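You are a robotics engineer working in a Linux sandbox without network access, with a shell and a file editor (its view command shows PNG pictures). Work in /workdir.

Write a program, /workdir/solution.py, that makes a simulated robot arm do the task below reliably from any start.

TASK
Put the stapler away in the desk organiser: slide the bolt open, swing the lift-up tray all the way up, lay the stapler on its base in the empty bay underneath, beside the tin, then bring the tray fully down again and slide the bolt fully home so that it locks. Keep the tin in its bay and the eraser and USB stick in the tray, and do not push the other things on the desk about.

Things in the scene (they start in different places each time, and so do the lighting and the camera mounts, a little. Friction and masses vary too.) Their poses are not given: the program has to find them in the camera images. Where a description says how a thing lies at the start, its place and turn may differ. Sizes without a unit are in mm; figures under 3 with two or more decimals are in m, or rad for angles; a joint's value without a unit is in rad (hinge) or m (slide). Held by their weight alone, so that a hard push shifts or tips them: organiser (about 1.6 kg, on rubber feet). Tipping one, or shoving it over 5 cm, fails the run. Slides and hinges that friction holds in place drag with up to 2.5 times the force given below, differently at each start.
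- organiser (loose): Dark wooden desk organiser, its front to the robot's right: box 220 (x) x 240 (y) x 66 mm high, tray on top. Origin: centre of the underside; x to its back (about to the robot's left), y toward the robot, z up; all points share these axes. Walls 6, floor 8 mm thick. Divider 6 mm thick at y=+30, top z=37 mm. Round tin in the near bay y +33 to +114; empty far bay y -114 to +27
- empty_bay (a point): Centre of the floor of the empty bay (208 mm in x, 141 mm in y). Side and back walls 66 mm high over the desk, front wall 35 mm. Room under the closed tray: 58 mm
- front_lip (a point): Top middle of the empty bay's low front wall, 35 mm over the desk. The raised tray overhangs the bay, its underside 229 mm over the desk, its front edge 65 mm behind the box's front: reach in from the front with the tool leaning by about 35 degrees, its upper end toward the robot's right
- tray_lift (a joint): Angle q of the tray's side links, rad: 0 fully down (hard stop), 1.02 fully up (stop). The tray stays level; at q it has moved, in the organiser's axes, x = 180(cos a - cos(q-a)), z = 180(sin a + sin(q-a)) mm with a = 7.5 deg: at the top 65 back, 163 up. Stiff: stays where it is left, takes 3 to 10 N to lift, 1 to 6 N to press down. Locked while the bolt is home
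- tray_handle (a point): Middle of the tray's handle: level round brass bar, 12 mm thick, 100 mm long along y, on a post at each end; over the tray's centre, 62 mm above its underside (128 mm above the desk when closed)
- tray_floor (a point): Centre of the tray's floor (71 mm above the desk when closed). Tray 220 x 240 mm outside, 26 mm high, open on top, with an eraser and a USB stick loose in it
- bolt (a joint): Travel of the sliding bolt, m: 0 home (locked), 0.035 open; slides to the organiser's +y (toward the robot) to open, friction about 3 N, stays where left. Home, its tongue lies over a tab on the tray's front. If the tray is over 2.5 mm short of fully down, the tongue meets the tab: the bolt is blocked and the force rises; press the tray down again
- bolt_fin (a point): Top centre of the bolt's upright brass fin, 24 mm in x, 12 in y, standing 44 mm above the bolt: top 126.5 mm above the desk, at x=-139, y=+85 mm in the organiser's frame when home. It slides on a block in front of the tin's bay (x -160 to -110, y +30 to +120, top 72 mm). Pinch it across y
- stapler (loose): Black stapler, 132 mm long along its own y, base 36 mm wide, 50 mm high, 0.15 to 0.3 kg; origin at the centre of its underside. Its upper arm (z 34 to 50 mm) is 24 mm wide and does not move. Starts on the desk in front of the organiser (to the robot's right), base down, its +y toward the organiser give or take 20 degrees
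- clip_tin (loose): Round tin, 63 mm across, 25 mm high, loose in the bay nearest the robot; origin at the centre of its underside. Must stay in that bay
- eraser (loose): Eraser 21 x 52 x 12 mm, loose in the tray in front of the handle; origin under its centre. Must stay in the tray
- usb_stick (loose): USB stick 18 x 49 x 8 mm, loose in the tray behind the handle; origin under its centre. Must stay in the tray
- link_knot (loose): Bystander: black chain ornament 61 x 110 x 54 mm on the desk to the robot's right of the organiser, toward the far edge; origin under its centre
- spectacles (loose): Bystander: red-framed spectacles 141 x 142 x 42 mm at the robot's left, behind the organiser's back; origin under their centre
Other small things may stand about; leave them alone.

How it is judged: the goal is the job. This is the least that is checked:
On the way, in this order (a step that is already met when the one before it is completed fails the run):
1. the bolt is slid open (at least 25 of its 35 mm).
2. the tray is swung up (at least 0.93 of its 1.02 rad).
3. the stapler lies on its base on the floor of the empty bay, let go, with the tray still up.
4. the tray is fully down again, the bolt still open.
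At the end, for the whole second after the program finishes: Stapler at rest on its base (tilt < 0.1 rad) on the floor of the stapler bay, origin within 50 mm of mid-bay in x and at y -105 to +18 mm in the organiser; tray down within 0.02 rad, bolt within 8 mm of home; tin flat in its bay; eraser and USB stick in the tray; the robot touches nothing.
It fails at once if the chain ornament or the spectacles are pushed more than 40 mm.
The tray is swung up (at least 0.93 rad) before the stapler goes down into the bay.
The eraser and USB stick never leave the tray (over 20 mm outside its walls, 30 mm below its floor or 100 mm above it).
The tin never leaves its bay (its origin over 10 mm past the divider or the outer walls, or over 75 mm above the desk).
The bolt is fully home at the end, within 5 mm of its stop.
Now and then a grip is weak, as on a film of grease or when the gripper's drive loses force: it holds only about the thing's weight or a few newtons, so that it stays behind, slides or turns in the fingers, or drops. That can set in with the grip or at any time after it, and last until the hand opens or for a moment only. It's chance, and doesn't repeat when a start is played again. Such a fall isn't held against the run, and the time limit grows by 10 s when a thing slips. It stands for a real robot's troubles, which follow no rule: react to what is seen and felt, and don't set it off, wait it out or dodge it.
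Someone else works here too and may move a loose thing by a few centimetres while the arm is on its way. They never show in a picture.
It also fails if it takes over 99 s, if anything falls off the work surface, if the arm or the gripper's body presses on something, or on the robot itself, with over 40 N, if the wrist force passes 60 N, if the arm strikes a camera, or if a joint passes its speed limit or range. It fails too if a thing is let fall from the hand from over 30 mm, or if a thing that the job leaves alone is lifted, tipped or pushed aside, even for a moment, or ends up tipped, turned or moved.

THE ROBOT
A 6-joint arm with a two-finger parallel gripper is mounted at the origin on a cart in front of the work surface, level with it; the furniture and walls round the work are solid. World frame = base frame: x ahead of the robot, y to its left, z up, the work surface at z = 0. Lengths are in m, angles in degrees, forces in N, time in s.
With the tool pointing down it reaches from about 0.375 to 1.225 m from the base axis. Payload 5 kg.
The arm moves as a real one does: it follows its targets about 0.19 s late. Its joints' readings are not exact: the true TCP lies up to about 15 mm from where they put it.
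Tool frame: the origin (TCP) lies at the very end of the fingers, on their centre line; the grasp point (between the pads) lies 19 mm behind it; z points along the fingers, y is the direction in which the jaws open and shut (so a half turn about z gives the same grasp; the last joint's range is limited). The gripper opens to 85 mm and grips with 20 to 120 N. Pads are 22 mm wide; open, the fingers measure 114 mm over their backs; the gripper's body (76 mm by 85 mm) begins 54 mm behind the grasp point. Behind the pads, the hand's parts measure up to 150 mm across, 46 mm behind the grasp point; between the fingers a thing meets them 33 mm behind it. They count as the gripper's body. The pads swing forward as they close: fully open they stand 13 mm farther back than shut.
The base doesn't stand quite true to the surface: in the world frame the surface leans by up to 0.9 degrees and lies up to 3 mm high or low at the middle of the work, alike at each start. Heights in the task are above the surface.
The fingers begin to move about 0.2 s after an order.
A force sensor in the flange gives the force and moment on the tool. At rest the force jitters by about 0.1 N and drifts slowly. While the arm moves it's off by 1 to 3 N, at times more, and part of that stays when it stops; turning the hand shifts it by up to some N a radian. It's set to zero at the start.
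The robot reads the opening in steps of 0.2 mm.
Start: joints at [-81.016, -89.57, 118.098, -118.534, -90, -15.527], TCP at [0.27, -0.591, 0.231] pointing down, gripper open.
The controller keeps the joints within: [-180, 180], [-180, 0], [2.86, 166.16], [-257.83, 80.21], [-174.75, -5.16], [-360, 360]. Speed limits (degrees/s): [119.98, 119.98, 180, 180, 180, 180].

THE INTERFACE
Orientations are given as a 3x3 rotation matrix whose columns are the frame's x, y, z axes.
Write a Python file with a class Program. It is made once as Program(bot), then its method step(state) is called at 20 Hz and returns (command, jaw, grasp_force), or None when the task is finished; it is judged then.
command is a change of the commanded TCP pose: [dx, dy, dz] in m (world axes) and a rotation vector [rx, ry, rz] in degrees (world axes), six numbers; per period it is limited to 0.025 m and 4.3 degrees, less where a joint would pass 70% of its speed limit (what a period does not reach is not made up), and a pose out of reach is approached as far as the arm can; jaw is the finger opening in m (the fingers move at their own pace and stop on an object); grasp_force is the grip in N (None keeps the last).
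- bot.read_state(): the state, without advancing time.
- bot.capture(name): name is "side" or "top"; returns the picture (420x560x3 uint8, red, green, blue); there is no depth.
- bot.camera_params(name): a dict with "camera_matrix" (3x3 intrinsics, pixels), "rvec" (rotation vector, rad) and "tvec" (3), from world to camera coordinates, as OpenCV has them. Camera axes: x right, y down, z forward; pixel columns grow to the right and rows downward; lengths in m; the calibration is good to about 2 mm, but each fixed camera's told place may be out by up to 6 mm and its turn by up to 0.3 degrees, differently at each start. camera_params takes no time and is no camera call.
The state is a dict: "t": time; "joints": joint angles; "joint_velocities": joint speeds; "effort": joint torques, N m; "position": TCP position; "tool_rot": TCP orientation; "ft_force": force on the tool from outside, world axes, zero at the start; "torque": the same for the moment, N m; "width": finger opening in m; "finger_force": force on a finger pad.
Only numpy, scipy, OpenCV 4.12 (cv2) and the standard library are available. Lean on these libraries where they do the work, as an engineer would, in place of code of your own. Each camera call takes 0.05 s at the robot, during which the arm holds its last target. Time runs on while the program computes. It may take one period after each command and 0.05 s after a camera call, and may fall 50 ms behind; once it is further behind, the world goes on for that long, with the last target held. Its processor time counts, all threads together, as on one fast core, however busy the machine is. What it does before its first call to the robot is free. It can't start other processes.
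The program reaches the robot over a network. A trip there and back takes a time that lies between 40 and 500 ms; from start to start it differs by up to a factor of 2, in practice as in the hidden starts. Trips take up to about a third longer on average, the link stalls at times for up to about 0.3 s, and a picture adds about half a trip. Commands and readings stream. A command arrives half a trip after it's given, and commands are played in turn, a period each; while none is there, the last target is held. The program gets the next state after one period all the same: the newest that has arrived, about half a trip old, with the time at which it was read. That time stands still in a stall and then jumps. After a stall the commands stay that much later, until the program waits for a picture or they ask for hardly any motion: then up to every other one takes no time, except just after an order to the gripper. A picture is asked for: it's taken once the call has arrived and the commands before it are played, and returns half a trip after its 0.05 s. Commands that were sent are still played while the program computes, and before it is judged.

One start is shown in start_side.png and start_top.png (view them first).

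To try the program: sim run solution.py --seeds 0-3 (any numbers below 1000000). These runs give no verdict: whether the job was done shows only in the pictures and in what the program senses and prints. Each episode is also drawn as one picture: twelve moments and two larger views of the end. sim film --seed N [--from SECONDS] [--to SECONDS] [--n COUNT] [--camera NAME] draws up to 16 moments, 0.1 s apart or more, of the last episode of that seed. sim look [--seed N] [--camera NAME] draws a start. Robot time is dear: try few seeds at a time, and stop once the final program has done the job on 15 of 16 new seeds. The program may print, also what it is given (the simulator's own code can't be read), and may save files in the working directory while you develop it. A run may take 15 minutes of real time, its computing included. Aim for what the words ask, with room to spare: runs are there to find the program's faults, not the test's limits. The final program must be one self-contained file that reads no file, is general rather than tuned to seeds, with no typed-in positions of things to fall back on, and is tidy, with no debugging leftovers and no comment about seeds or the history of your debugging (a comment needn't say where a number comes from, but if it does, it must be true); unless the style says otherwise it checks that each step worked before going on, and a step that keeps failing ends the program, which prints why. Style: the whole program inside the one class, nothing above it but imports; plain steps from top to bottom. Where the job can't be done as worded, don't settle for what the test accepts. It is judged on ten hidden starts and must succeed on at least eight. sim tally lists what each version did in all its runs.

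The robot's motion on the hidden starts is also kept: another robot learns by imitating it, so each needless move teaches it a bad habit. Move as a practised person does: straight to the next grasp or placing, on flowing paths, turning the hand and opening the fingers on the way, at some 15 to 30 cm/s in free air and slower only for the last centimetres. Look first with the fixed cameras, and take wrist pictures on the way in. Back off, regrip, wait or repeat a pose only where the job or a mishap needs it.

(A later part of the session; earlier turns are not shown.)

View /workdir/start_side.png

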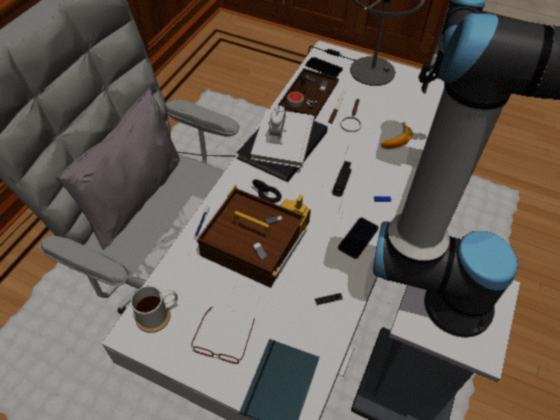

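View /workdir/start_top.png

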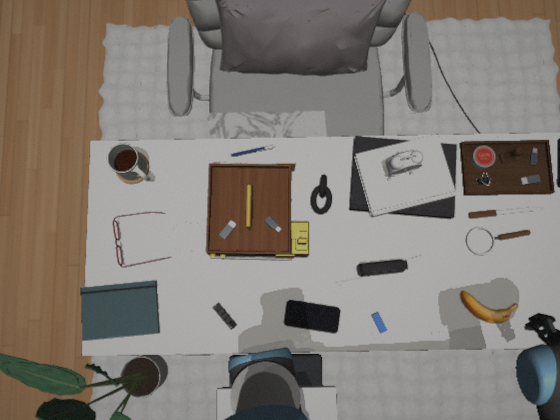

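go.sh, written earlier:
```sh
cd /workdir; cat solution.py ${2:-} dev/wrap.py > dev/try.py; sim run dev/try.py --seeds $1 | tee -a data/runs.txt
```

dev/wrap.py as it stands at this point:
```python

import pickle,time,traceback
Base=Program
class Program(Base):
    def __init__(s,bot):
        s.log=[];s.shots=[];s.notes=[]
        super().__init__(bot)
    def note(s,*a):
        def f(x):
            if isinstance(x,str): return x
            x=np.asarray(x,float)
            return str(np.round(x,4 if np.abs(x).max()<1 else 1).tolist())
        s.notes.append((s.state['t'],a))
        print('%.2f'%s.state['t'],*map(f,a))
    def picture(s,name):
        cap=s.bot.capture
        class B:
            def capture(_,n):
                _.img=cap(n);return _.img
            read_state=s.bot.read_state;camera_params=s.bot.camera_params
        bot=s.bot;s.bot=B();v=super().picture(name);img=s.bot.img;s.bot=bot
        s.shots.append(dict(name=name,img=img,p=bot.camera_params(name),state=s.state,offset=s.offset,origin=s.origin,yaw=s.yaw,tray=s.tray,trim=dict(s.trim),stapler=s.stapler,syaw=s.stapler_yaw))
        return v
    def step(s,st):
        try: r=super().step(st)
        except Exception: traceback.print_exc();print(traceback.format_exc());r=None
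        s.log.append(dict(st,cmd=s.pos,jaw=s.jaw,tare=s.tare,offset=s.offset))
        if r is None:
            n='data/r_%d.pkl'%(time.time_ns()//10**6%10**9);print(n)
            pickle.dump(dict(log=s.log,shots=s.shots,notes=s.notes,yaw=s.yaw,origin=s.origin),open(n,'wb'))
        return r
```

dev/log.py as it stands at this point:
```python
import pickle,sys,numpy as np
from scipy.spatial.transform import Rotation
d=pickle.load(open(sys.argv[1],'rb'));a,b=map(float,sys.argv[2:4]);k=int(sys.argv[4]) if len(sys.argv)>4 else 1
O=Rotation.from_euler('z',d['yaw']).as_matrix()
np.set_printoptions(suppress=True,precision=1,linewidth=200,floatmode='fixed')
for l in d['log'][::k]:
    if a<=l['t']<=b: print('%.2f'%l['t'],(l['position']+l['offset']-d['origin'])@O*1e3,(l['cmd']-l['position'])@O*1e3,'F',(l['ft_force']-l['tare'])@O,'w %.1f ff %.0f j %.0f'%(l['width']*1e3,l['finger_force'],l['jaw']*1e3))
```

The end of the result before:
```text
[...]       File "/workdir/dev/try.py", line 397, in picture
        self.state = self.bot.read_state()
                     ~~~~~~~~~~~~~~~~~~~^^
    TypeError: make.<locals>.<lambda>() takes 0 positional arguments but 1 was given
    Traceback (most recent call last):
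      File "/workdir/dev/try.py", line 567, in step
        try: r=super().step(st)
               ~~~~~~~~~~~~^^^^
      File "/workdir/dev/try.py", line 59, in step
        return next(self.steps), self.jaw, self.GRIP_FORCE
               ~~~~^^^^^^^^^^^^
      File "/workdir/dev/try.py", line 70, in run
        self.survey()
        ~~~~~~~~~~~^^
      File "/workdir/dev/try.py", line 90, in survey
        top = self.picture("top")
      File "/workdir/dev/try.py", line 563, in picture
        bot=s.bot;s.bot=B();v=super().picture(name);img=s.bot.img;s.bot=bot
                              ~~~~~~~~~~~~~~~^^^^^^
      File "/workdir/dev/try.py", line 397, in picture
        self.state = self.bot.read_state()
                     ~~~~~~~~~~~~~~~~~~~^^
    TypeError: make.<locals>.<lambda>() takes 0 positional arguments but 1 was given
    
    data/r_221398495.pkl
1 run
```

```bash
cd /workdir; sed -i 's/read_state=s.bot.read_state;camera_params=s.bot.camera_params/read_state=staticmethod(s.bot.read_state);camera_params=staticmethod(s.bot.camera_params)/; s/traceback.print_exc();//' dev/wrap.py; bash dev/go.sh 0
```

```text
seed 0: stopped at 8.86 s: the force at the wrist passed 60 N (8.86 s)
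  peaks (forces smoothed over 0.04 s; joint_speed as a share of its limit): {'wrist_N': 60.83, 'joint_speed': 0.29}
  printed:
    0.26 survey 0.7075 0.7062 [0.5607, 0.0801, 0.0] 79.3
    0.26 stapler 0.9304 [0.5235, -0.1842, 0.0] 114.9
    3.16 cap side 0.7398 [-0.901, 0.8619]
    3.16 hand side 0.446 [-0.1566, 0.5379]
    3.16 cap top 0.9465 [-0.8, -1.0]
    3.16 offset [0.0005, 0.0009, -0.0016]
    3.16 org 0.677 [0.0002, -0.0001, 0.0] 0.2277
    4.75 take 0.011 60.6 [-5.2, 0.3, 5.9] [-0.0002, 0.0, 0.0002]
    Trouble trying to open the bolt: no end stop was felt.
    7.95 org 0.6724 [-0.0142, 0.001, 0.0] -0.4819
seed 0 drawn, picture: /workdir/pics/film_17_0.png
1 run
```

```bash
cd /workdir; cat > dev/wrap.py <<'E'

import pickle,time,traceback
Base=Program
class Program(Base):
    STOP=999
    def __init__(s,bot):
        s.name='data/r_%d.pkl'%(time.time_ns()//10**6%10**9);print(s.name);s.f=open(s.name,'wb',buffering=0)
        super().__init__(bot)
    def put(s,k,x): s.f.write(pickle.dumps((k,x)))
    def note(s,*a):
        def f(x):
            if isinstance(x,str): return x
            x=np.asarray(x,float)
            return str(np.round(x,4 if np.abs(x).max()<1 else 1).tolist())
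        s.put('notes',(s.state['t'],a))
        print('%.2f'%s.state['t'],*map(f,a))
    def picture(s,name):
        cap=s.bot.capture
        class B:
            def capture(_,n):
                _.img=cap(n);return _.img
            read_state=staticmethod(s.bot.read_state);camera_params=staticmethod(s.bot.camera_params)
        bot=s.bot;s.bot=B();v=super().picture(name);img=s.bot.img;s.bot=bot
        s.put('shots',dict(name=name,img=img,p=bot.camera_params(name),state=s.state,offset=s.offset,origin=s.origin,yaw=s.yaw,tray=s.tray,trim=dict(s.trim),stapler=s.stapler,syaw=s.stapler_yaw))
        return v
    def step(s,st):
        try: r=super().step(st)
        except Exception: print(traceback.format_exc());r=None
        s.put('log',dict(st,cmd=s.pos,jaw=s.jaw,tare=s.tare,offset=s.offset,yaw=s.yaw,origin=s.origin))
        return r if st['t']<s.STOP else None
E
cat > dev/load.py <<'E'
import pickle,glob
def load(n):
    if n.lstrip('-').isdigit(): n=sorted(glob.glob('data/r_*'))[int(n)]
    d=dict(log=[],shots=[],notes=[]);f=open(n,'rb')
    while True:
        try: k,x=pickle.load(f)
        except EOFError: break
        d[k].append(x)
    d['yaw']=d['log'][0]['yaw'];d['origin']=d['log'][0]['origin'];return d
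E
sed -i "s/d=pickle.load(open(sys.argv\[1\],'rb'))/from load import load;d=load(sys.argv[1])/" dev/log.py; rm data/r_*
cat solution.py dev/wrap.py | sed 's/STOP=999/STOP=7.6/' > dev/try.py; sim run dev/try.py --seeds 0 | tail -8; python3 dev/log.py -1 3.9 8
```

```text
    3.16 hand side 0.446 [-0.1566, 0.5379]
    3.16 cap top 0.9465 [-0.8, -1.0]
    3.16 offset [0.0005, 0.0009, -0.0016]
    3.16 org 0.677 [0.0002, -0.0001, 0.0] 0.2277
    4.75 take 0.011 60.6 [-5.2, 0.3, 5.9] [-0.0002, 0.0, 0.0002]
    Trouble trying to open the bolt: no end stop was felt.
seed 0 drawn, picture: /workdir/pics/film_18_0.png
1 run
3.91 [-139.6   84.7  127.8] [ -0.4   0.3 -23.8] F [ 0.9 -0.4  0.5] w 40.0 ff 0 j 40
3.95 [-139.7   84.7  123.8] [ -0.3   0.3 -21.5] F [0.7 0.4 0.7] w 40.0 ff 0 j 40
4.00 [-139.7   84.8  119.1] [ -0.3   0.2 -17.7] F [1.1 1.2 0.8] w 40.0 ff 0 j 40
4.05 [-139.8   84.8  114.7] [ -0.2   0.2 -13.7] F [0.6 0.1 0.6] w 40.0 ff 0 j 40
4.10 [-139.8   84.9  110.9] [-0.2  0.1 -9.9] F [-0.1 -0.1  0.6] w 40.0 ff 0 j 40
4.15 [-139.9   85.0  107.8] [-0.1  0.0 -6.8] F [0.0 0.0 0.0] w 40.0 ff 0 j 0
4.20 [-139.9   85.0  105.3] [-0.1 -0.0 -4.3] F [0.0 0.0 0.0] w 40.0 ff 0 j 0
4.25 [-139.9   85.1  103.7] [-0.1 -0.1 -2.7] F [0.0 0.0 0.0] w 40.0 ff 0 j 0
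4.30 [-140.0   85.1  102.6] [-0.0 -0.1 -1.6] F [0.0 0.0 0.0] w 40.0 ff 0 j 0
4.35 [-140.0   85.0  101.9] [-0.0 -0.0 -0.9] F [0.0 0.0 0.0] w 40.0 ff 0 j 0
4.41 [-140.0   85.0  101.5] [-0.0 -0.0 -0.5] F [0.0 0.0 0.0] w 40.0 ff 0 j 0
4.45 [-140.0   85.0  101.3] [-0.0 -0.0 -0.3] F [0.0 0.0 0.0] w 36.3 ff 0 j 0
4.50 [-140.0   85.0  101.2] [-0.0 -0.0 -0.2] F [0.0 0.0 0.0] w 29.2 ff 0 j 0
4.55 [-140.0   85.0  101.1] [-0.0 -0.0 -0.1] F [0.1 0.1 0.2] w 21.6 ff 0 j 0
4.60 [-140.0   85.0  101.1] [-0.0  0.1 -0.0] F [-1.6  6.1  2.4] w 14.3 ff 3 j 0
4.65 [-140.1   84.9  101.2] [ 0.1  0.3 -0.1] F [0.4 5.0 5.9] w 11.0 ff 61 j 0
4.70 [-140.1   84.8  101.2] [0.0 0.4 0.0] F [-0.3  5.6  5.7] w 11.0 ff 61 j 0
4.75 [-140.1   84.8  101.2] [0.0 1.0 0.1] F [-0.7  5.1  5.9] w 11.0 ff 61 j 0
4.81 [-140.1   84.9  101.2] [0.0 2.3 0.1] F [-0.4  4.5  4.6] w 11.0 ff 60 j 0
4.85 [-140.1   84.9  101.2] [0.0 4.1 0.1] F [-0.1  3.2  3.3] w 11.0 ff 60 j 0
4.90 [-140.0   84.9  101.3] [0.0 6.6 0.1] F [1.1 0.8 0.8] w 11.0 ff 60 j 0
4.96 [-140.0   85.1  101.4] [-0.0  8.9 -0.1] F [ 2.8 -4.8 -4.7] w 11.0 ff 59 j 0
5.00 [-140.0   85.6  101.4] [-0.0 10.9 -0.2] F [ 2.0 -4.9 -5.7] w 11.0 ff 59 j 0
5.06 [-140.0   86.8  101.4] [ 0.0 12.1 -0.3] F [ 1.2 -5.1 -6.6] w 11.0 ff 58 j 0
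5.10 [-140.0   88.1  101.4] [ 0.1 13.4 -0.4] F [ 0.9 -4.2 -7.0] w 11.0 ff 58 j 0
5.15 [-140.0   90.0  101.4] [ 0.1 14.0 -0.5] F [ 0.0 -3.8 -7.4] w 11.0 ff 59 j 0
5.21 [-140.0   92.5  101.4] [ 0.1 14.0 -0.5] F [-0.3 -4.9 -7.0] w 11.0 ff 59 j 0
5.25 [-140.0   94.4  101.3] [ 0.1 14.6 -0.6] F [-1.0 -5.0 -6.7] w 11.0 ff 59 j 0
5.30 [-140.0   96.7  101.3] [ 0.1 14.8 -0.7] F [ 0.5 -5.8 -7.1] w 11.0 ff 60 j 0
5.35 [-140.0   99.1  101.2] [ 0.1 14.7 -0.7] F [ 0.7 -5.2 -5.3] w 11.0 ff 60 j 0
5.40 [-140.0  101.5  101.2] [ 0.1 14.1 -0.7] F [ 0.6 -4.8 -6.3] w 11.0 ff 60 j 0
5.45 [-140.0  104.0  101.1] [ 0.1 13.1 -0.7] F [ 0.2 -5.2 -4.6] w 11.0 ff 60 j 0
5.50 [-140.0  106.4  101.0] [ 0.1 11.7 -0.7] F [ 0.4 -4.9 -4.7] w 11.0 ff 60 j 0
5.55 [-140.0  108.8  101.0] [ 0.1  9.9 -0.6] F [ 1.4 -5.3 -2.7] w 11.0 ff 60 j 0
5.60 [-140.0  111.0  100.9] [ 0.1  8.0 -0.6] F [ 1.2 -4.7 -2.8] w 11.0 ff 61 j 0
5.65 [-140.0  113.0  100.9] [ 0.1  6.5 -0.6] F [ 1.5 -4.5 -2.0] w 11.0 ff 61 j 0
5.70 [-140.0  114.6  100.9] [ 0.1  5.2 -0.5] F [ 1.4 -5.0 -1.9] w 11.0 ff 61 j 0
5.76 [-140.0  116.0  100.8] [ 0.1  4.2 -0.5] F [ 1.7 -5.3 -1.4] w 11.0 ff 61 j 0
5.80 [-140.0  116.8  100.8] [ 0.1  3.8 -0.5] F [ 2.1 -5.1 -1.4] w 11.0 ff 61 j 0
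5.85 [-140.0  117.6  100.8] [ 0.1  3.5 -0.5] F [ 2.2 -5.2 -1.3] w 11.0 ff 61 j 0
5.91 [-140.0  118.2  100.8] [ 0.1  3.2 -0.5] F [ 2.0 -5.3 -0.9] w 11.0 ff 61 j 0
5.95 [-140.0  118.7  100.8] [ 0.1  3.2 -0.5] F [ 1.8 -5.8 -0.8] w 11.0 ff 61 j 0
6.00 [-140.0  119.1  100.8] [ 0.1  3.1 -0.5] F [ 2.3 -5.8 -0.5] w 11.0 ff 61 j 0
6.05 [-140.0  119.6  100.8] [ 0.1  3.0 -0.5] F [ 1.9 -5.1 -0.7] w 11.0 ff 61 j 0
6.10 [-140.0  120.0  100.8] [ 0.1  3.0 -0.5] F [ 2.7 -5.2 -0.8] w 11.0 ff 61 j 0
6.16 [-140.0  120.5  100.7] [ 0.1  2.9 -0.4] F [ 2.3 -5.1 -1.0] w 11.0 ff 61 j 0
6.20 [-140.0  120.8  100.7] [ 0.1  3.0 -0.4] F [ 2.1 -5.5 -0.8] w 11.0 ff 61 j 0
6.25 [-140.0  121.2  100.7] [ 0.1  3.0 -0.5] F [ 1.9 -5.2 -1.0] w 11.0 ff 61 j 0
6.30 [-140.0  121.6  100.7] [ 0.1  3.0 -0.5] F [ 1.8 -5.1 -1.1] w 11.0 ff 61 j 0
6.35 [-139.9  122.0  100.7] [ 0.1  3.0 -0.4] F [ 2.2 -5.4 -0.7] w 11.0 ff 61 j 0
6.41 [-139.9  122.5  100.7] [ 0.1  2.9 -0.4] F [ 2.0 -5.5 -1.0] w 11.0 ff 61 j 0
6.45 [-139.9  122.8  100.7] [ 0.1  3.0 -0.4] F [ 2.0 -5.2 -1.0] w 11.0 ff 61 j 0
6.50 [-139.9  123.2  100.7] [ 0.1  3.0 -0.4] F [ 2.0 -5.1 -0.9] w 11.0 ff 61 j 0
6.55 [-139.9  123.6  100.7] [ 0.1  3.0 -0.4] F [ 1.5 -5.1 -1.0] w 11.0 ff 61 j 0
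6.60 [-139.9  124.0  100.7] [ 0.1  3.0 -0.4] F [ 1.6 -5.2 -0.9] w 11.0 ff 61 j 0
6.65 [-139.9  124.4  100.7] [ 0.1  3.0 -0.4] F [ 1.8 -5.2 -1.3] w 11.0 ff 61 j 0
6.70 [-139.9  124.9  100.7] [ 0.1  3.0 -0.4] F [ 2.2 -5.5 -1.0] w 11.0 ff 61 j 0
6.75 [-139.9  125.3  100.7] [ 0.1  3.0 -0.4] F [ 2.3 -5.3 -0.8] w 11.0 ff 61 j 0
6.81 [-139.9  125.7  100.7] [ 0.1  2.9 -0.4] F [ 1.6 -5.1 -1.4] w 11.0 ff 61 j 0
6.86 [-140.1  117.5  101.4] [ 0.1  2.5 -0.4] F [ 2.0 -4.7 -1.4] w 11.0 ff 61 j 40
6.90 [-140.1  117.9  101.4] [ 0.1  2.1 -0.4] F [ 1.8 -4.7 -0.6] w 11.0 ff 61 j 40
6.95 [-140.1  118.3  101.4] [ 0.1  1.7 -0.4] F [ 2.1 -4.7 -0.9] w 11.0 ff 61 j 40
7.01 [-140.1  118.7  101.4] [ 0.1  1.3 -0.4] F [ 1.6 -4.9 -1.2] w 11.0 ff 61 j 40
7.05 [-140.1  118.9  101.4] [ 0.1  1.1 -0.4] F [ 1.4 -5.0 -1.2] w 11.0 ff 61 j 40
7.10 [-140.1  119.1  101.4] [ 0.1  0.9 -0.4] F [ 2.1 -4.7 -1.3] w 11.0 ff 61 j 40
7.15 [-140.0  119.4  101.3] [ 0.0  0.6 -0.0] F [0.2 0.3 0.1] w 14.7 ff 0 j 40
7.21 [-140.0  119.8  101.1] [0.0 0.2 1.4] F [0.3 0.3 0.0] w 23.2 ff 0 j 40
7.25 [-140.0  119.9  101.0] [0.0 0.1 4.4] F [ 0.3  0.0 -0.3] w 29.4 ff 0 j 40
7.31 [-140.0  120.0  101.0] [-0.0  0.0  9.8] F [ 0.4 -0.4 -0.3] w 38.2 ff 0 j 40
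7.36 [-140.0  120.0  101.2] [-0.0 -0.0 17.6] F [ 0.2 -0.3 -0.4] w 40.0 ff 0 j 40
7.40 [-140.0  120.1  101.6] [-0.0 -0.1 27.0] F [ 0.1 -0.2 -0.3] w 40.0 ff 0 j 40
7.45 [-140.0  120.1  102.8] [-0.0 -0.1 35.9] F [ 0.2 -0.3 -1.1] w 40.0 ff 0 j 40
7.51 [-140.0  120.2  105.8] [-0.0 -0.2 41.8] F [ 0.9  0.4 -1.6] w 40.0 ff 0 j 40
7.55 [-140.0  120.2  109.4] [-0.0 -0.2 44.8] F [ 0.7 -0.1 -1.5] w 40.0 ff 0 j 40
7.61 [-140.0  120.1  116.6] [-0.0 -0.1 41.6] F [ 0.2  0.5 -1.8] w 40.0 ff 0 j 40
```

```bash
cd /workdir; sim film --seed 0 --from 4 --to 7.6 --n 4 --camera side; sim film --seed 0 --from 0 --to 7.6 --n 4 --camera top; ls -t pics | head -3
```

View /workdir/pics/film_17_0.png

```text
picture: /workdir/pics/part_0_0.png
picture: /workdir/pics/part_1_0.png
part_1_0.png
part_0_0.png
film_18_0.png
```

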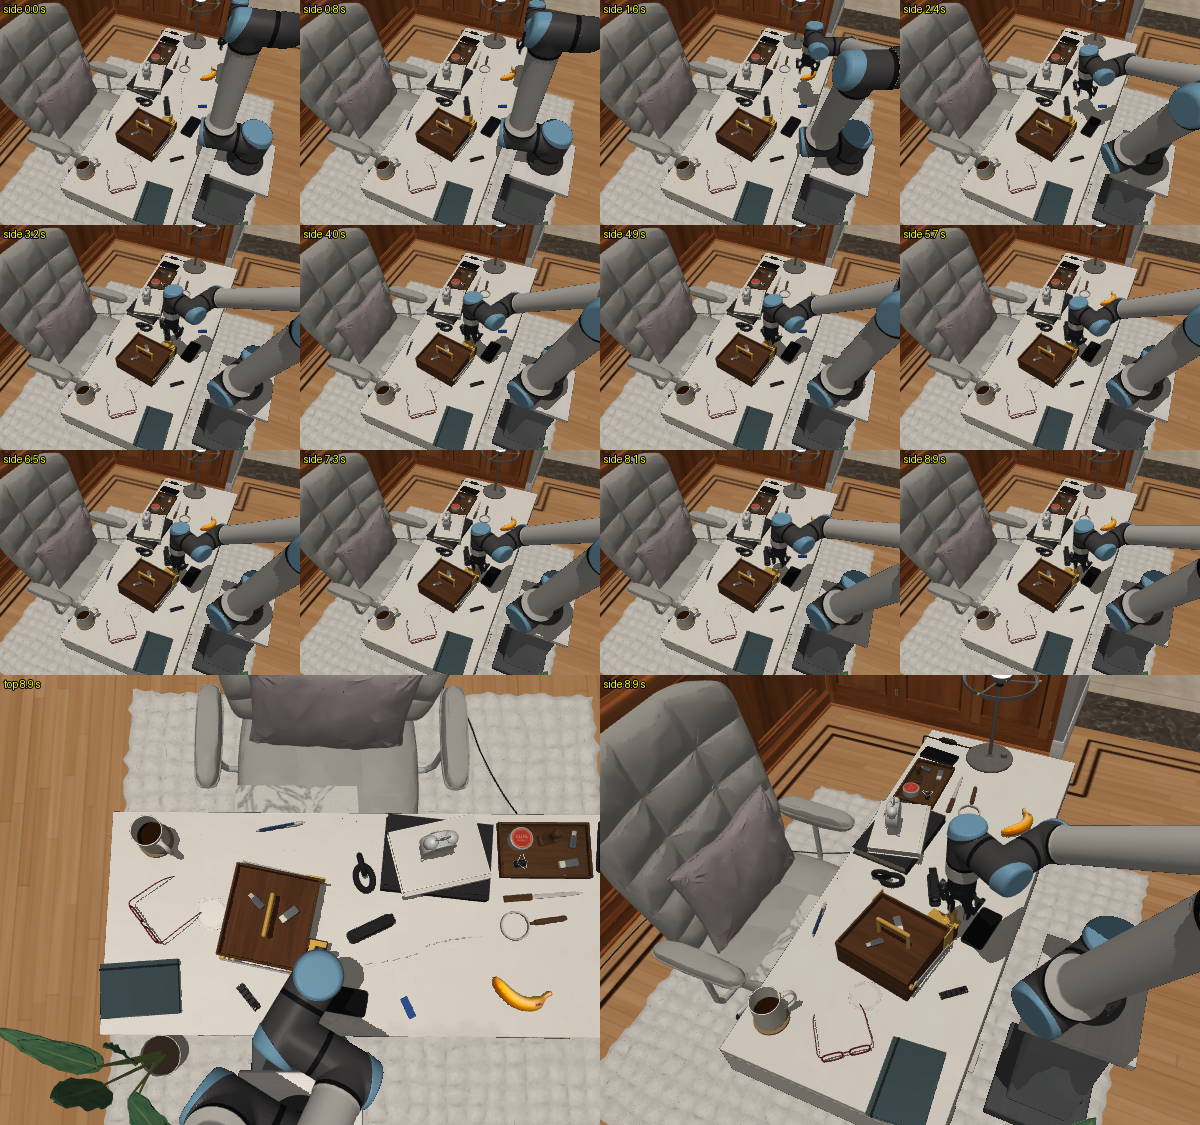

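```bash
cd /workdir; sim film --seed 0 --from 4.2 --to 7.2 --n 16 --camera top; python3 - <<'E'
import cv2,numpy as np,glob,os
f=max(glob.glob('pics/part_*'),key=os.path.getmtime);a=cv2.imread(f);print(f,a.shape)
h,w=a.shape[0]//4,a.shape[1]//4
T=[a[i*h:(i+1)*h,j*w:(j+1)*w] for i in range(4) for j in range(4)]
s=w/600
def roi(t): return cv2.cvtColor(t[int(170*s):int(230*s),int(205*s):int(300*s)],cv2.COLOR_BGR2GRAY).astype(np.float32)
for k,t in enumerate(T):
    M=np.eye(2,3,dtype=np.float32);_,M=cv2.findTransformECC(roi(T[0]),roi(t),M,cv2.MOTION_TRANSLATION);print(4.2+.2*k,(M[:,2]/s*2.4).round(1))
E
python3 - <<'E'
import sys;sys.path.insert(0,'/workdir/dev')
import os;os.chdir('/workdir')
from load import *;import numpy as np
d=load('-1')
for l in d['log'][::3]:
    if 4.2<l['t']<7.4: print(round(l['t'],2),l['ft_force'].round(1),l['torque'].round(2),l['effort'].round(1))
E
```

```text
picture: /workdir/pics/part_2_0.png
pics/part_2_0.png (900, 1200, 3)
4.2 [0. 0.]
4.4 [0. 0.]
4.6000000000000005 [-0.  0.]
4.800000000000001 [-0.  0.]
5.0 [-0.1  0.2]
5.2 [0.7 4.9]
5.4 [-0.4 12. ]
5.6000000000000005 [-0.3 12.4]
5.800000000000001 [-0.3 12.4]
6.0 [-0.3 12.4]
6.2 [-0.3 12.4]
6.4 [-0.3 12.4]
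6.6000000000000005 [-0.3 12.4]
6.800000000000001 [-0.3 12.4]
7.0 [-0.3 12.4]
7.2 [-0.4 12.5]
4.3 [ 5.1 -2.7 -0.5] [-0.08 -0.2  -0.  ] [  0.3 -19.4 -35.5  -3.8  -0.    0. ]
4.45 [ 4.7 -2.4 -0.9] [-0.08 -0.19  0.01] [  0.1 -17.6 -34.8  -4.   -0.   -0. ]
4.6 [-1.4 -3.1  2. ] [-0.22  1.38  0.04] [  0.1 -16.9 -34.6  -4.4   0.2   0. ]
4.75 [-0.3 -2.4  5.4] [-0.04  0.1   0.16] [ -0.2 -14.1 -33.6  -3.6   0.1   0.2]
4.9 [ 4.3 -1.4  0.4] [ 0.07 -1.1   0.13] [ -0.7 -16.5 -33.4  -3.2  -0.5   0.1]
5.06 [10.1 -2.5 -7. ] [-0.21 -2.56 -0.09] [ -0.7 -21.2 -33.   -2.6  -1.   -0.2]
5.21 [ 9.6 -3.8 -7.4] [-0.61 -2.45 -0.45] [  0.4 -18.  -34.1  -2.6  -0.6  -0.5]
5.35 [10.2 -2.9 -5.7] [-0.67 -2.47 -0.58] [  0.7 -15.7 -33.8  -2.5  -0.6  -0.6]
5.5 [ 9.8 -3.2 -5.1] [-0.49 -2.52 -0.6 ] [  0.5 -13.1 -33.4  -2.3  -0.8  -0.6]
5.65 [ 9.6 -2.  -2.4] [-0.3  -2.49 -0.59] [  0.5  -9.  -33.4  -2.3  -0.9  -0.5]
5.8 [10.3 -1.5 -1.8] [-0.2  -2.5  -0.58] [  0.3  -8.3 -32.8  -2.2  -1.   -0.5]
5.95 [10.9 -1.9 -1.2] [-0.17 -2.53 -0.59] [  0.2  -9.  -32.1  -2.1  -1.1  -0.6]
6.1 [10.5 -1.  -1.2] [-0.15 -2.53 -0.58] [  0.1  -9.  -32.1  -2.1  -1.1  -0.6]
6.25 [10.3 -1.7 -1.4] [-0.19 -2.54 -0.58] [  0.2  -8.8 -32.1  -2.1  -1.1  -0.6]
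6.41 [10.6 -1.7 -1.4] [-0.21 -2.52 -0.57] [  0.2  -8.6 -32.2  -2.1  -1.   -0.6]
6.55 [10.1 -2.1 -1.4] [-0.23 -2.52 -0.59] [  0.2  -8.4 -32.3  -2.1  -1.   -0.6]
6.7 [10.7 -1.5 -1.4] [-0.22 -2.53 -0.59] [  0.2  -8.2 -32.4  -2.1  -1.   -0.6]
6.86 [ 9.8 -1.6 -1.8] [-0.21 -2.5  -0.61] [  0.2  -8.  -32.5  -2.1  -1.   -0.6]
7.01 [10.  -2.  -1.6] [-0.25 -2.51 -0.6 ] [  0.3  -6.9 -32.8  -2.1  -1.   -0.5]
7.15 [ 4.6 -2.4 -0.3] [-0.07 -0.17  0.  ] [  0.5  -8.5 -36.1  -4.2  -0.    0. ]
7.31 [ 5.4 -2.3 -0.7] [-0.07 -0.18  0.  ] [  0.2  -8.9 -35.8  -4.   -0.   -0. ]
```

```bash
cd /workdir; cat > dev/exp1.py <<'E'

B0=Program
class Program(B0):
    GRIP_FORCE=20.
    def give_way(s,f): return np.zeros(3)
    def guide(s,track,a,b,v):
        for i in range(25): yield s.command(s.pos-[0,0,.00006],s.rot)
        for i in range(8): yield np.zeros(6)
        for i in range(40): yield s.command(s.pos+s.axes()@[0,.0008 ,0],s.rot)
        for i in range(20): yield s.command(s.pos+s.axes()@[0,.0003 ,0],s.rot)
        for i in range(8): yield np.zeros(6)
        s.follow_organiser(s.picture('side'))
        raise RuntimeError('x')
E
bash dev/go.sh 0-1 dev/exp1.py | grep -E "peaks|org|take|offset"; for i in -2 -1; do python3 dev/log.py $i 4.4 11 3; done
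```

```text
  peaks (forces smoothed over 0.04 s; joint_speed as a share of its limit): {'wrist_N': 20.89, 'joint_speed': 0.29}
    3.16 offset [0.0005, 0.0009, -0.0016]
    3.16 org 0.677 [0.0002, -0.0001, 0.0] 0.2277
    4.75 take 0.012 23.8 [-5.4, -0.0, 5.6] [0.0, 0.0, 0.0]
    9.95 org 0.6703 [-0.0019, -0.0001, 0.0] -0.1258
  peaks (forces smoothed over 0.04 s; joint_speed as a share of its limit): {'wrist_N': 33.13, 'joint_speed': 0.24}
    3.31 offset [-0.0091, 0.0061, -0.0061]
    3.31 org 0.5407 [-0.0003, 0.0001, 0.0] 0.12
    5.01 take 0.0117 23.2 [-6.8, -0.5, 5.5] [0.0, -0.0, 0.0]
    10.27 org 0.5105 [-0.0009, -0.0001, 0.0] 0.0571
4.51 [-139.9   85.1  102.7] [-0.1 -0.1 -1.7] F [0.0 0.0 0.0] w 40.0 ff 0 j 0
4.66 [-140.0   85.0  101.3] [-0.0 -0.0 -0.3] F [0.0 0.0 0.0] w 40.0 ff 0 j 0
4.81 [-140.0   85.0  101.1] [-0.0 -0.0 -0.1] F [0.6 0.0 0.2] w 20.5 ff 0 j 0
4.96 [-140.1   85.2  101.1] [ 0.1 -0.2 -0.1] F [0.4 7.1 5.7] w 11.7 ff 23 j 0
5.11 [-140.1   85.2  101.1] [ 0.1 -0.2 -0.2] F [0.1 6.5 5.8] w 11.7 ff 23 j 0
5.26 [-140.1   85.2  101.0] [ 0.1 -0.2 -0.4] F [0.5 7.0 6.4] w 11.7 ff 23 j 0
5.41 [-140.1   85.1  101.0] [ 0.1 -0.1 -0.5] F [0.4 8.1 8.3] w 11.7 ff 24 j 0
5.56 [-140.2   85.1  100.9] [ 0.2 -0.1 -0.6] F [ 0.9  9.2 11.1] w 11.7 ff 24 j 0
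5.71 [-140.2   85.1  100.8] [ 0.2 -0.1 -0.7] F [ 1.4 10.9 13.5] w 11.7 ff 24 j 0
5.86 [-140.3   85.1  100.7] [ 0.3 -0.1 -0.8] F [ 1.7 12.3 16.1] w 11.7 ff 25 j 0
6.01 [-140.3   85.0  100.6] [ 0.3 -0.0 -0.9] F [ 2.4 13.9 18.9] w 11.7 ff 25 j 0
6.16 [-140.4   85.0  100.5] [ 0.4  0.0 -1.0] F [ 2.6 15.0 21.6] w 11.7 ff 26 j 0
6.31 [-140.4   85.0  100.5] [ 0.4  0.0 -1.0] F [ 3.1 16.6 24.5] w 11.7 ff 26 j 0
6.46 [-140.4   84.9  100.4] [ 0.4  0.1 -0.9] F [ 3.9 18.5 26.9] w 11.7 ff 27 j 0
6.61 [-140.5   84.9  100.4] [ 0.5  0.1 -0.9] F [ 4.0 18.5 27.7] w 11.7 ff 27 j 0
6.76 [-140.5   84.9  100.4] [ 0.5  2.5 -0.9] F [ 4.2 18.7 28.1] w 11.7 ff 27 j 0
6.91 [-140.4   85.1  100.4] [ 0.4  4.7 -0.9] F [ 5.0 12.8 24.6] w 11.7 ff 26 j 0
7.06 [-140.3   86.1  100.5] [ 0.3  6.1 -1.0] F [ 6.2 -3.8 13.5] w 11.7 ff 22 j 0
7.21 [-140.3   88.2  100.5] [ 0.3  6.4 -1.0] F [ 5.6 -3.2 13.3] w 11.7 ff 22 j 0
7.36 [-140.3   90.6  100.5] [ 0.3  6.4 -1.0] F [ 5.4 -3.0 13.4] w 11.7 ff 22 j 0
7.51 [-140.3   93.0  100.5] [ 0.3  6.4 -1.0] F [ 5.3 -3.2 12.9] w 11.7 ff 22 j 0
7.66 [-140.3   95.5  100.4] [ 0.3  6.3 -0.9] F [ 4.9 -3.3 12.4] w 11.7 ff 22 j 0
7.81 [-140.3   97.9  100.4] [ 0.3  6.3 -0.9] F [ 5.2 -4.2 12.0] w 11.7 ff 22 j 0
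7.96 [-140.3  100.3  100.4] [ 0.3  6.3 -0.9] F [ 4.4 -4.3 11.2] w 11.7 ff 22 j 0
8.11 [-140.3  102.7  100.4] [ 0.3  6.3 -0.9] F [ 4.5 -4.0 11.0] w 11.7 ff 22 j 0
8.26 [-140.3  105.1  100.4] [ 0.3  6.3 -0.9] F [ 4.3 -3.5 10.4] w 11.7 ff 22 j 0
8.41 [-140.3  107.6  100.3] [ 0.3  6.2 -0.8] F [ 4.2 -3.9 10.1] w 11.7 ff 22 j 0
8.56 [-140.3  110.0  100.3] [ 0.3  6.2 -0.8] F [ 3.7 -3.6  9.5] w 11.7 ff 22 j 0
8.71 [-140.3  112.4  100.3] [ 0.3  5.2 -0.8] F [ 3.2 -3.7  9.0] w 11.7 ff 21 j 0
8.86 [-140.3  114.8  100.3] [ 0.3  3.7 -0.8] F [ 3.1 -3.4  9.1] w 11.7 ff 21 j 0
9.01 [-140.3  116.4  100.3] [ 0.3  3.0 -0.8] F [ 3.1 -3.6  8.1] w 11.7 ff 21 j 0
9.16 [-140.3  117.5  100.2] [ 0.3  2.8 -0.7] F [ 2.6 -3.9  8.6] w 11.7 ff 21 j 0
9.31 [-140.3  118.4  100.2] [ 0.3  2.8 -0.7] F [ 3.3 -3.9  8.0] w 11.7 ff 21 j 0
9.46 [-140.3  119.3  100.2] [ 0.3  2.8 -0.7] F [ 2.7 -3.9  7.4] w 11.7 ff 21 j 0
9.61 [-140.3  120.2  100.2] [ 0.3  2.8 -0.7] F [ 3.0 -3.8  8.1] w 11.7 ff 21 j 0
9.76 [-140.3  121.0  100.2] [ 0.3  2.0 -0.7] F [ 3.7 -9.6  5.0] w 11.7 ff 21 j 0
9.91 [-140.3  121.7  100.2] [ 0.3  1.3 -0.7] F [ 3.3 -8.9  4.3] w 11.7 ff 20 j 0
10.06 [-140.3  122.0  100.2] [ 0.3  1.0 -0.7] F [ 3.4 -9.0  4.1] w 11.7 ff 20 j 0
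4.45 [-140.0   85.0  101.3] [-0.0 -0.0 -0.3] F [0.0 0.0 0.0] w 36.6 ff 0 j 0
4.60 [-140.0   85.0  101.1] [ 0.0 -0.0 -0.1] F [-1.6  6.0  2.4] w 14.3 ff 3 j 0
4.75 [-140.1   85.0  101.1] [ 0.1  0.0 -0.1] F [-1.0  5.3  5.6] w 12.0 ff 24 j 0
4.90 [-140.1   85.0  101.1] [ 0.1  0.0 -0.3] F [-0.6  5.4  5.2] w 12.0 ff 24 j 0
5.06 [-140.1   84.9  101.0] [ 0.1  0.1 -0.5] F [-0.7  5.4  6.3] w 12.0 ff 24 j 0
5.21 [-140.1   84.8  101.0] [ 0.1  0.2 -0.6] F [-0.7  5.5  8.2] w 12.0 ff 24 j 0
5.35 [-140.1   84.7  100.9] [ 0.1  0.3 -0.7] F [ 0.0  5.4 10.5] w 12.0 ff 24 j 0
5.50 [-140.1   84.6  100.8] [ 0.1  0.4 -0.8] F [-0.3  5.8 11.5] w 12.0 ff 24 j 0
5.65 [-140.2   84.5  100.8] [ 0.2  0.5 -0.9] F [ 0.2  5.8 13.9] w 12.0 ff 24 j 0
5.80 [-140.2   84.3  100.7] [ 0.2  0.7 -1.0] F [ 0.5  5.6 15.2] w 12.0 ff 24 j 0
5.95 [-140.2   84.2  100.6] [ 0.2  0.8 -1.1] F [ 0.6  5.2 17.2] w 12.0 ff 24 j 0
6.10 [-140.2   84.1  100.6] [ 0.2  0.9 -1.1] F [ 1.4  5.5 19.2] w 12.0 ff 24 j 0
6.25 [-140.3   84.0  100.5] [ 0.3  1.0 -1.0] F [ 1.3  5.5 20.0] w 12.0 ff 24 j 0
6.41 [-140.3   84.0  100.5] [ 0.3  1.8 -1.0] F [ 1.5  5.3 20.1] w 12.0 ff 24 j 0
6.55 [-140.3   84.0  100.5] [ 0.3  4.2 -1.0] F [ 1.6  4.4 19.6] w 12.0 ff 24 j 0
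6.70 [-140.2   84.8  100.6] [ 0.2  5.8 -1.1] F [ 4.3 -5.2 11.7] w 12.0 ff 22 j 0
6.86 [-140.2   87.1  100.6] [ 0.2  5.9 -1.1] F [ 3.8 -4.5 11.4] w 12.0 ff 22 j 0
7.01 [-140.2   89.5  100.6] [ 0.2  5.9 -1.1] F [ 3.3 -4.9 11.1] w 12.0 ff 21 j 0
7.15 [-140.2   91.8  100.6] [ 0.2  6.0 -1.1] F [ 3.6 -4.8 11.1] w 12.0 ff 21 j 0
7.31 [-140.2   94.3  100.6] [ 0.2  5.9 -1.1] F [ 3.2 -5.6 10.0] w 12.0 ff 21 j 0
7.45 [-140.2   96.6  100.5] [ 0.2  6.0 -1.0] F [ 2.9 -5.5  9.8] w 12.0 ff 21 j 0
7.61 [-140.2   99.2  100.5] [ 0.2  5.8 -1.0] F [ 3.2 -5.4  9.3] w 12.0 ff 21 j 0
7.75 [-140.2  101.4  100.5] [ 0.2  6.0 -1.0] F [ 3.1 -5.1  9.0] w 12.0 ff 21 j 0
7.90 [-140.2  103.9  100.5] [ 0.2  5.9 -1.0] F [ 3.2 -5.2  9.0] w 12.0 ff 21 j 0
8.05 [-140.2  106.3  100.4] [ 0.2  5.9 -0.9] F [ 3.1 -5.4  8.2] w 12.0 ff 21 j 0
8.20 [-140.2  108.7  100.4] [ 0.2  5.9 -0.9] F [ 2.3 -5.1  8.2] w 12.0 ff 21 j 0
8.35 [-140.2  111.1  100.4] [ 0.2  5.9 -0.9] F [ 1.4 -4.8  8.6] w 12.0 ff 21 j 0
8.50 [-140.2  113.6  100.4] [ 0.2  4.3 -0.9] F [ 2.3 -5.5  7.5] w 12.0 ff 21 j 0
8.65 [-140.2  115.6  100.4] [ 0.2  3.2 -0.9] F [ 1.0 -5.2  7.0] w 12.0 ff 21 j 0
8.81 [-140.2  116.8  100.4] [ 0.2  2.9 -0.9] F [ 1.5 -5.2  7.1] w 12.0 ff 21 j 0
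8.95 [-140.2  117.7  100.4] [ 0.2  2.9 -0.9] F [ 1.3 -4.5  7.1] w 12.0 ff 21 j 0
9.10 [-140.2  118.7  100.3] [ 0.2  2.8 -0.8] F [ 1.3 -4.6  6.9] w 12.0 ff 21 j 0
9.25 [-140.2  119.4  100.4] [ 0.2  3.0 -0.9] F [ 2.6 -8.8  3.9] w 12.0 ff 20 j 0
9.41 [-140.2  120.4  100.4] [ 0.2  2.6 -0.9] F [ 3.3 -9.1  3.6] w 12.0 ff 20 j 0
9.55 [-140.2  121.2  100.4] [ 0.2  1.8 -0.9] F [ 3.1 -9.4  3.1] w 12.0 ff 20 j 0
9.70 [-140.2  121.7  100.4] [ 0.2  1.3 -0.9] F [ 2.7 -9.3  3.3] w 12.0 ff 20 j 0
```

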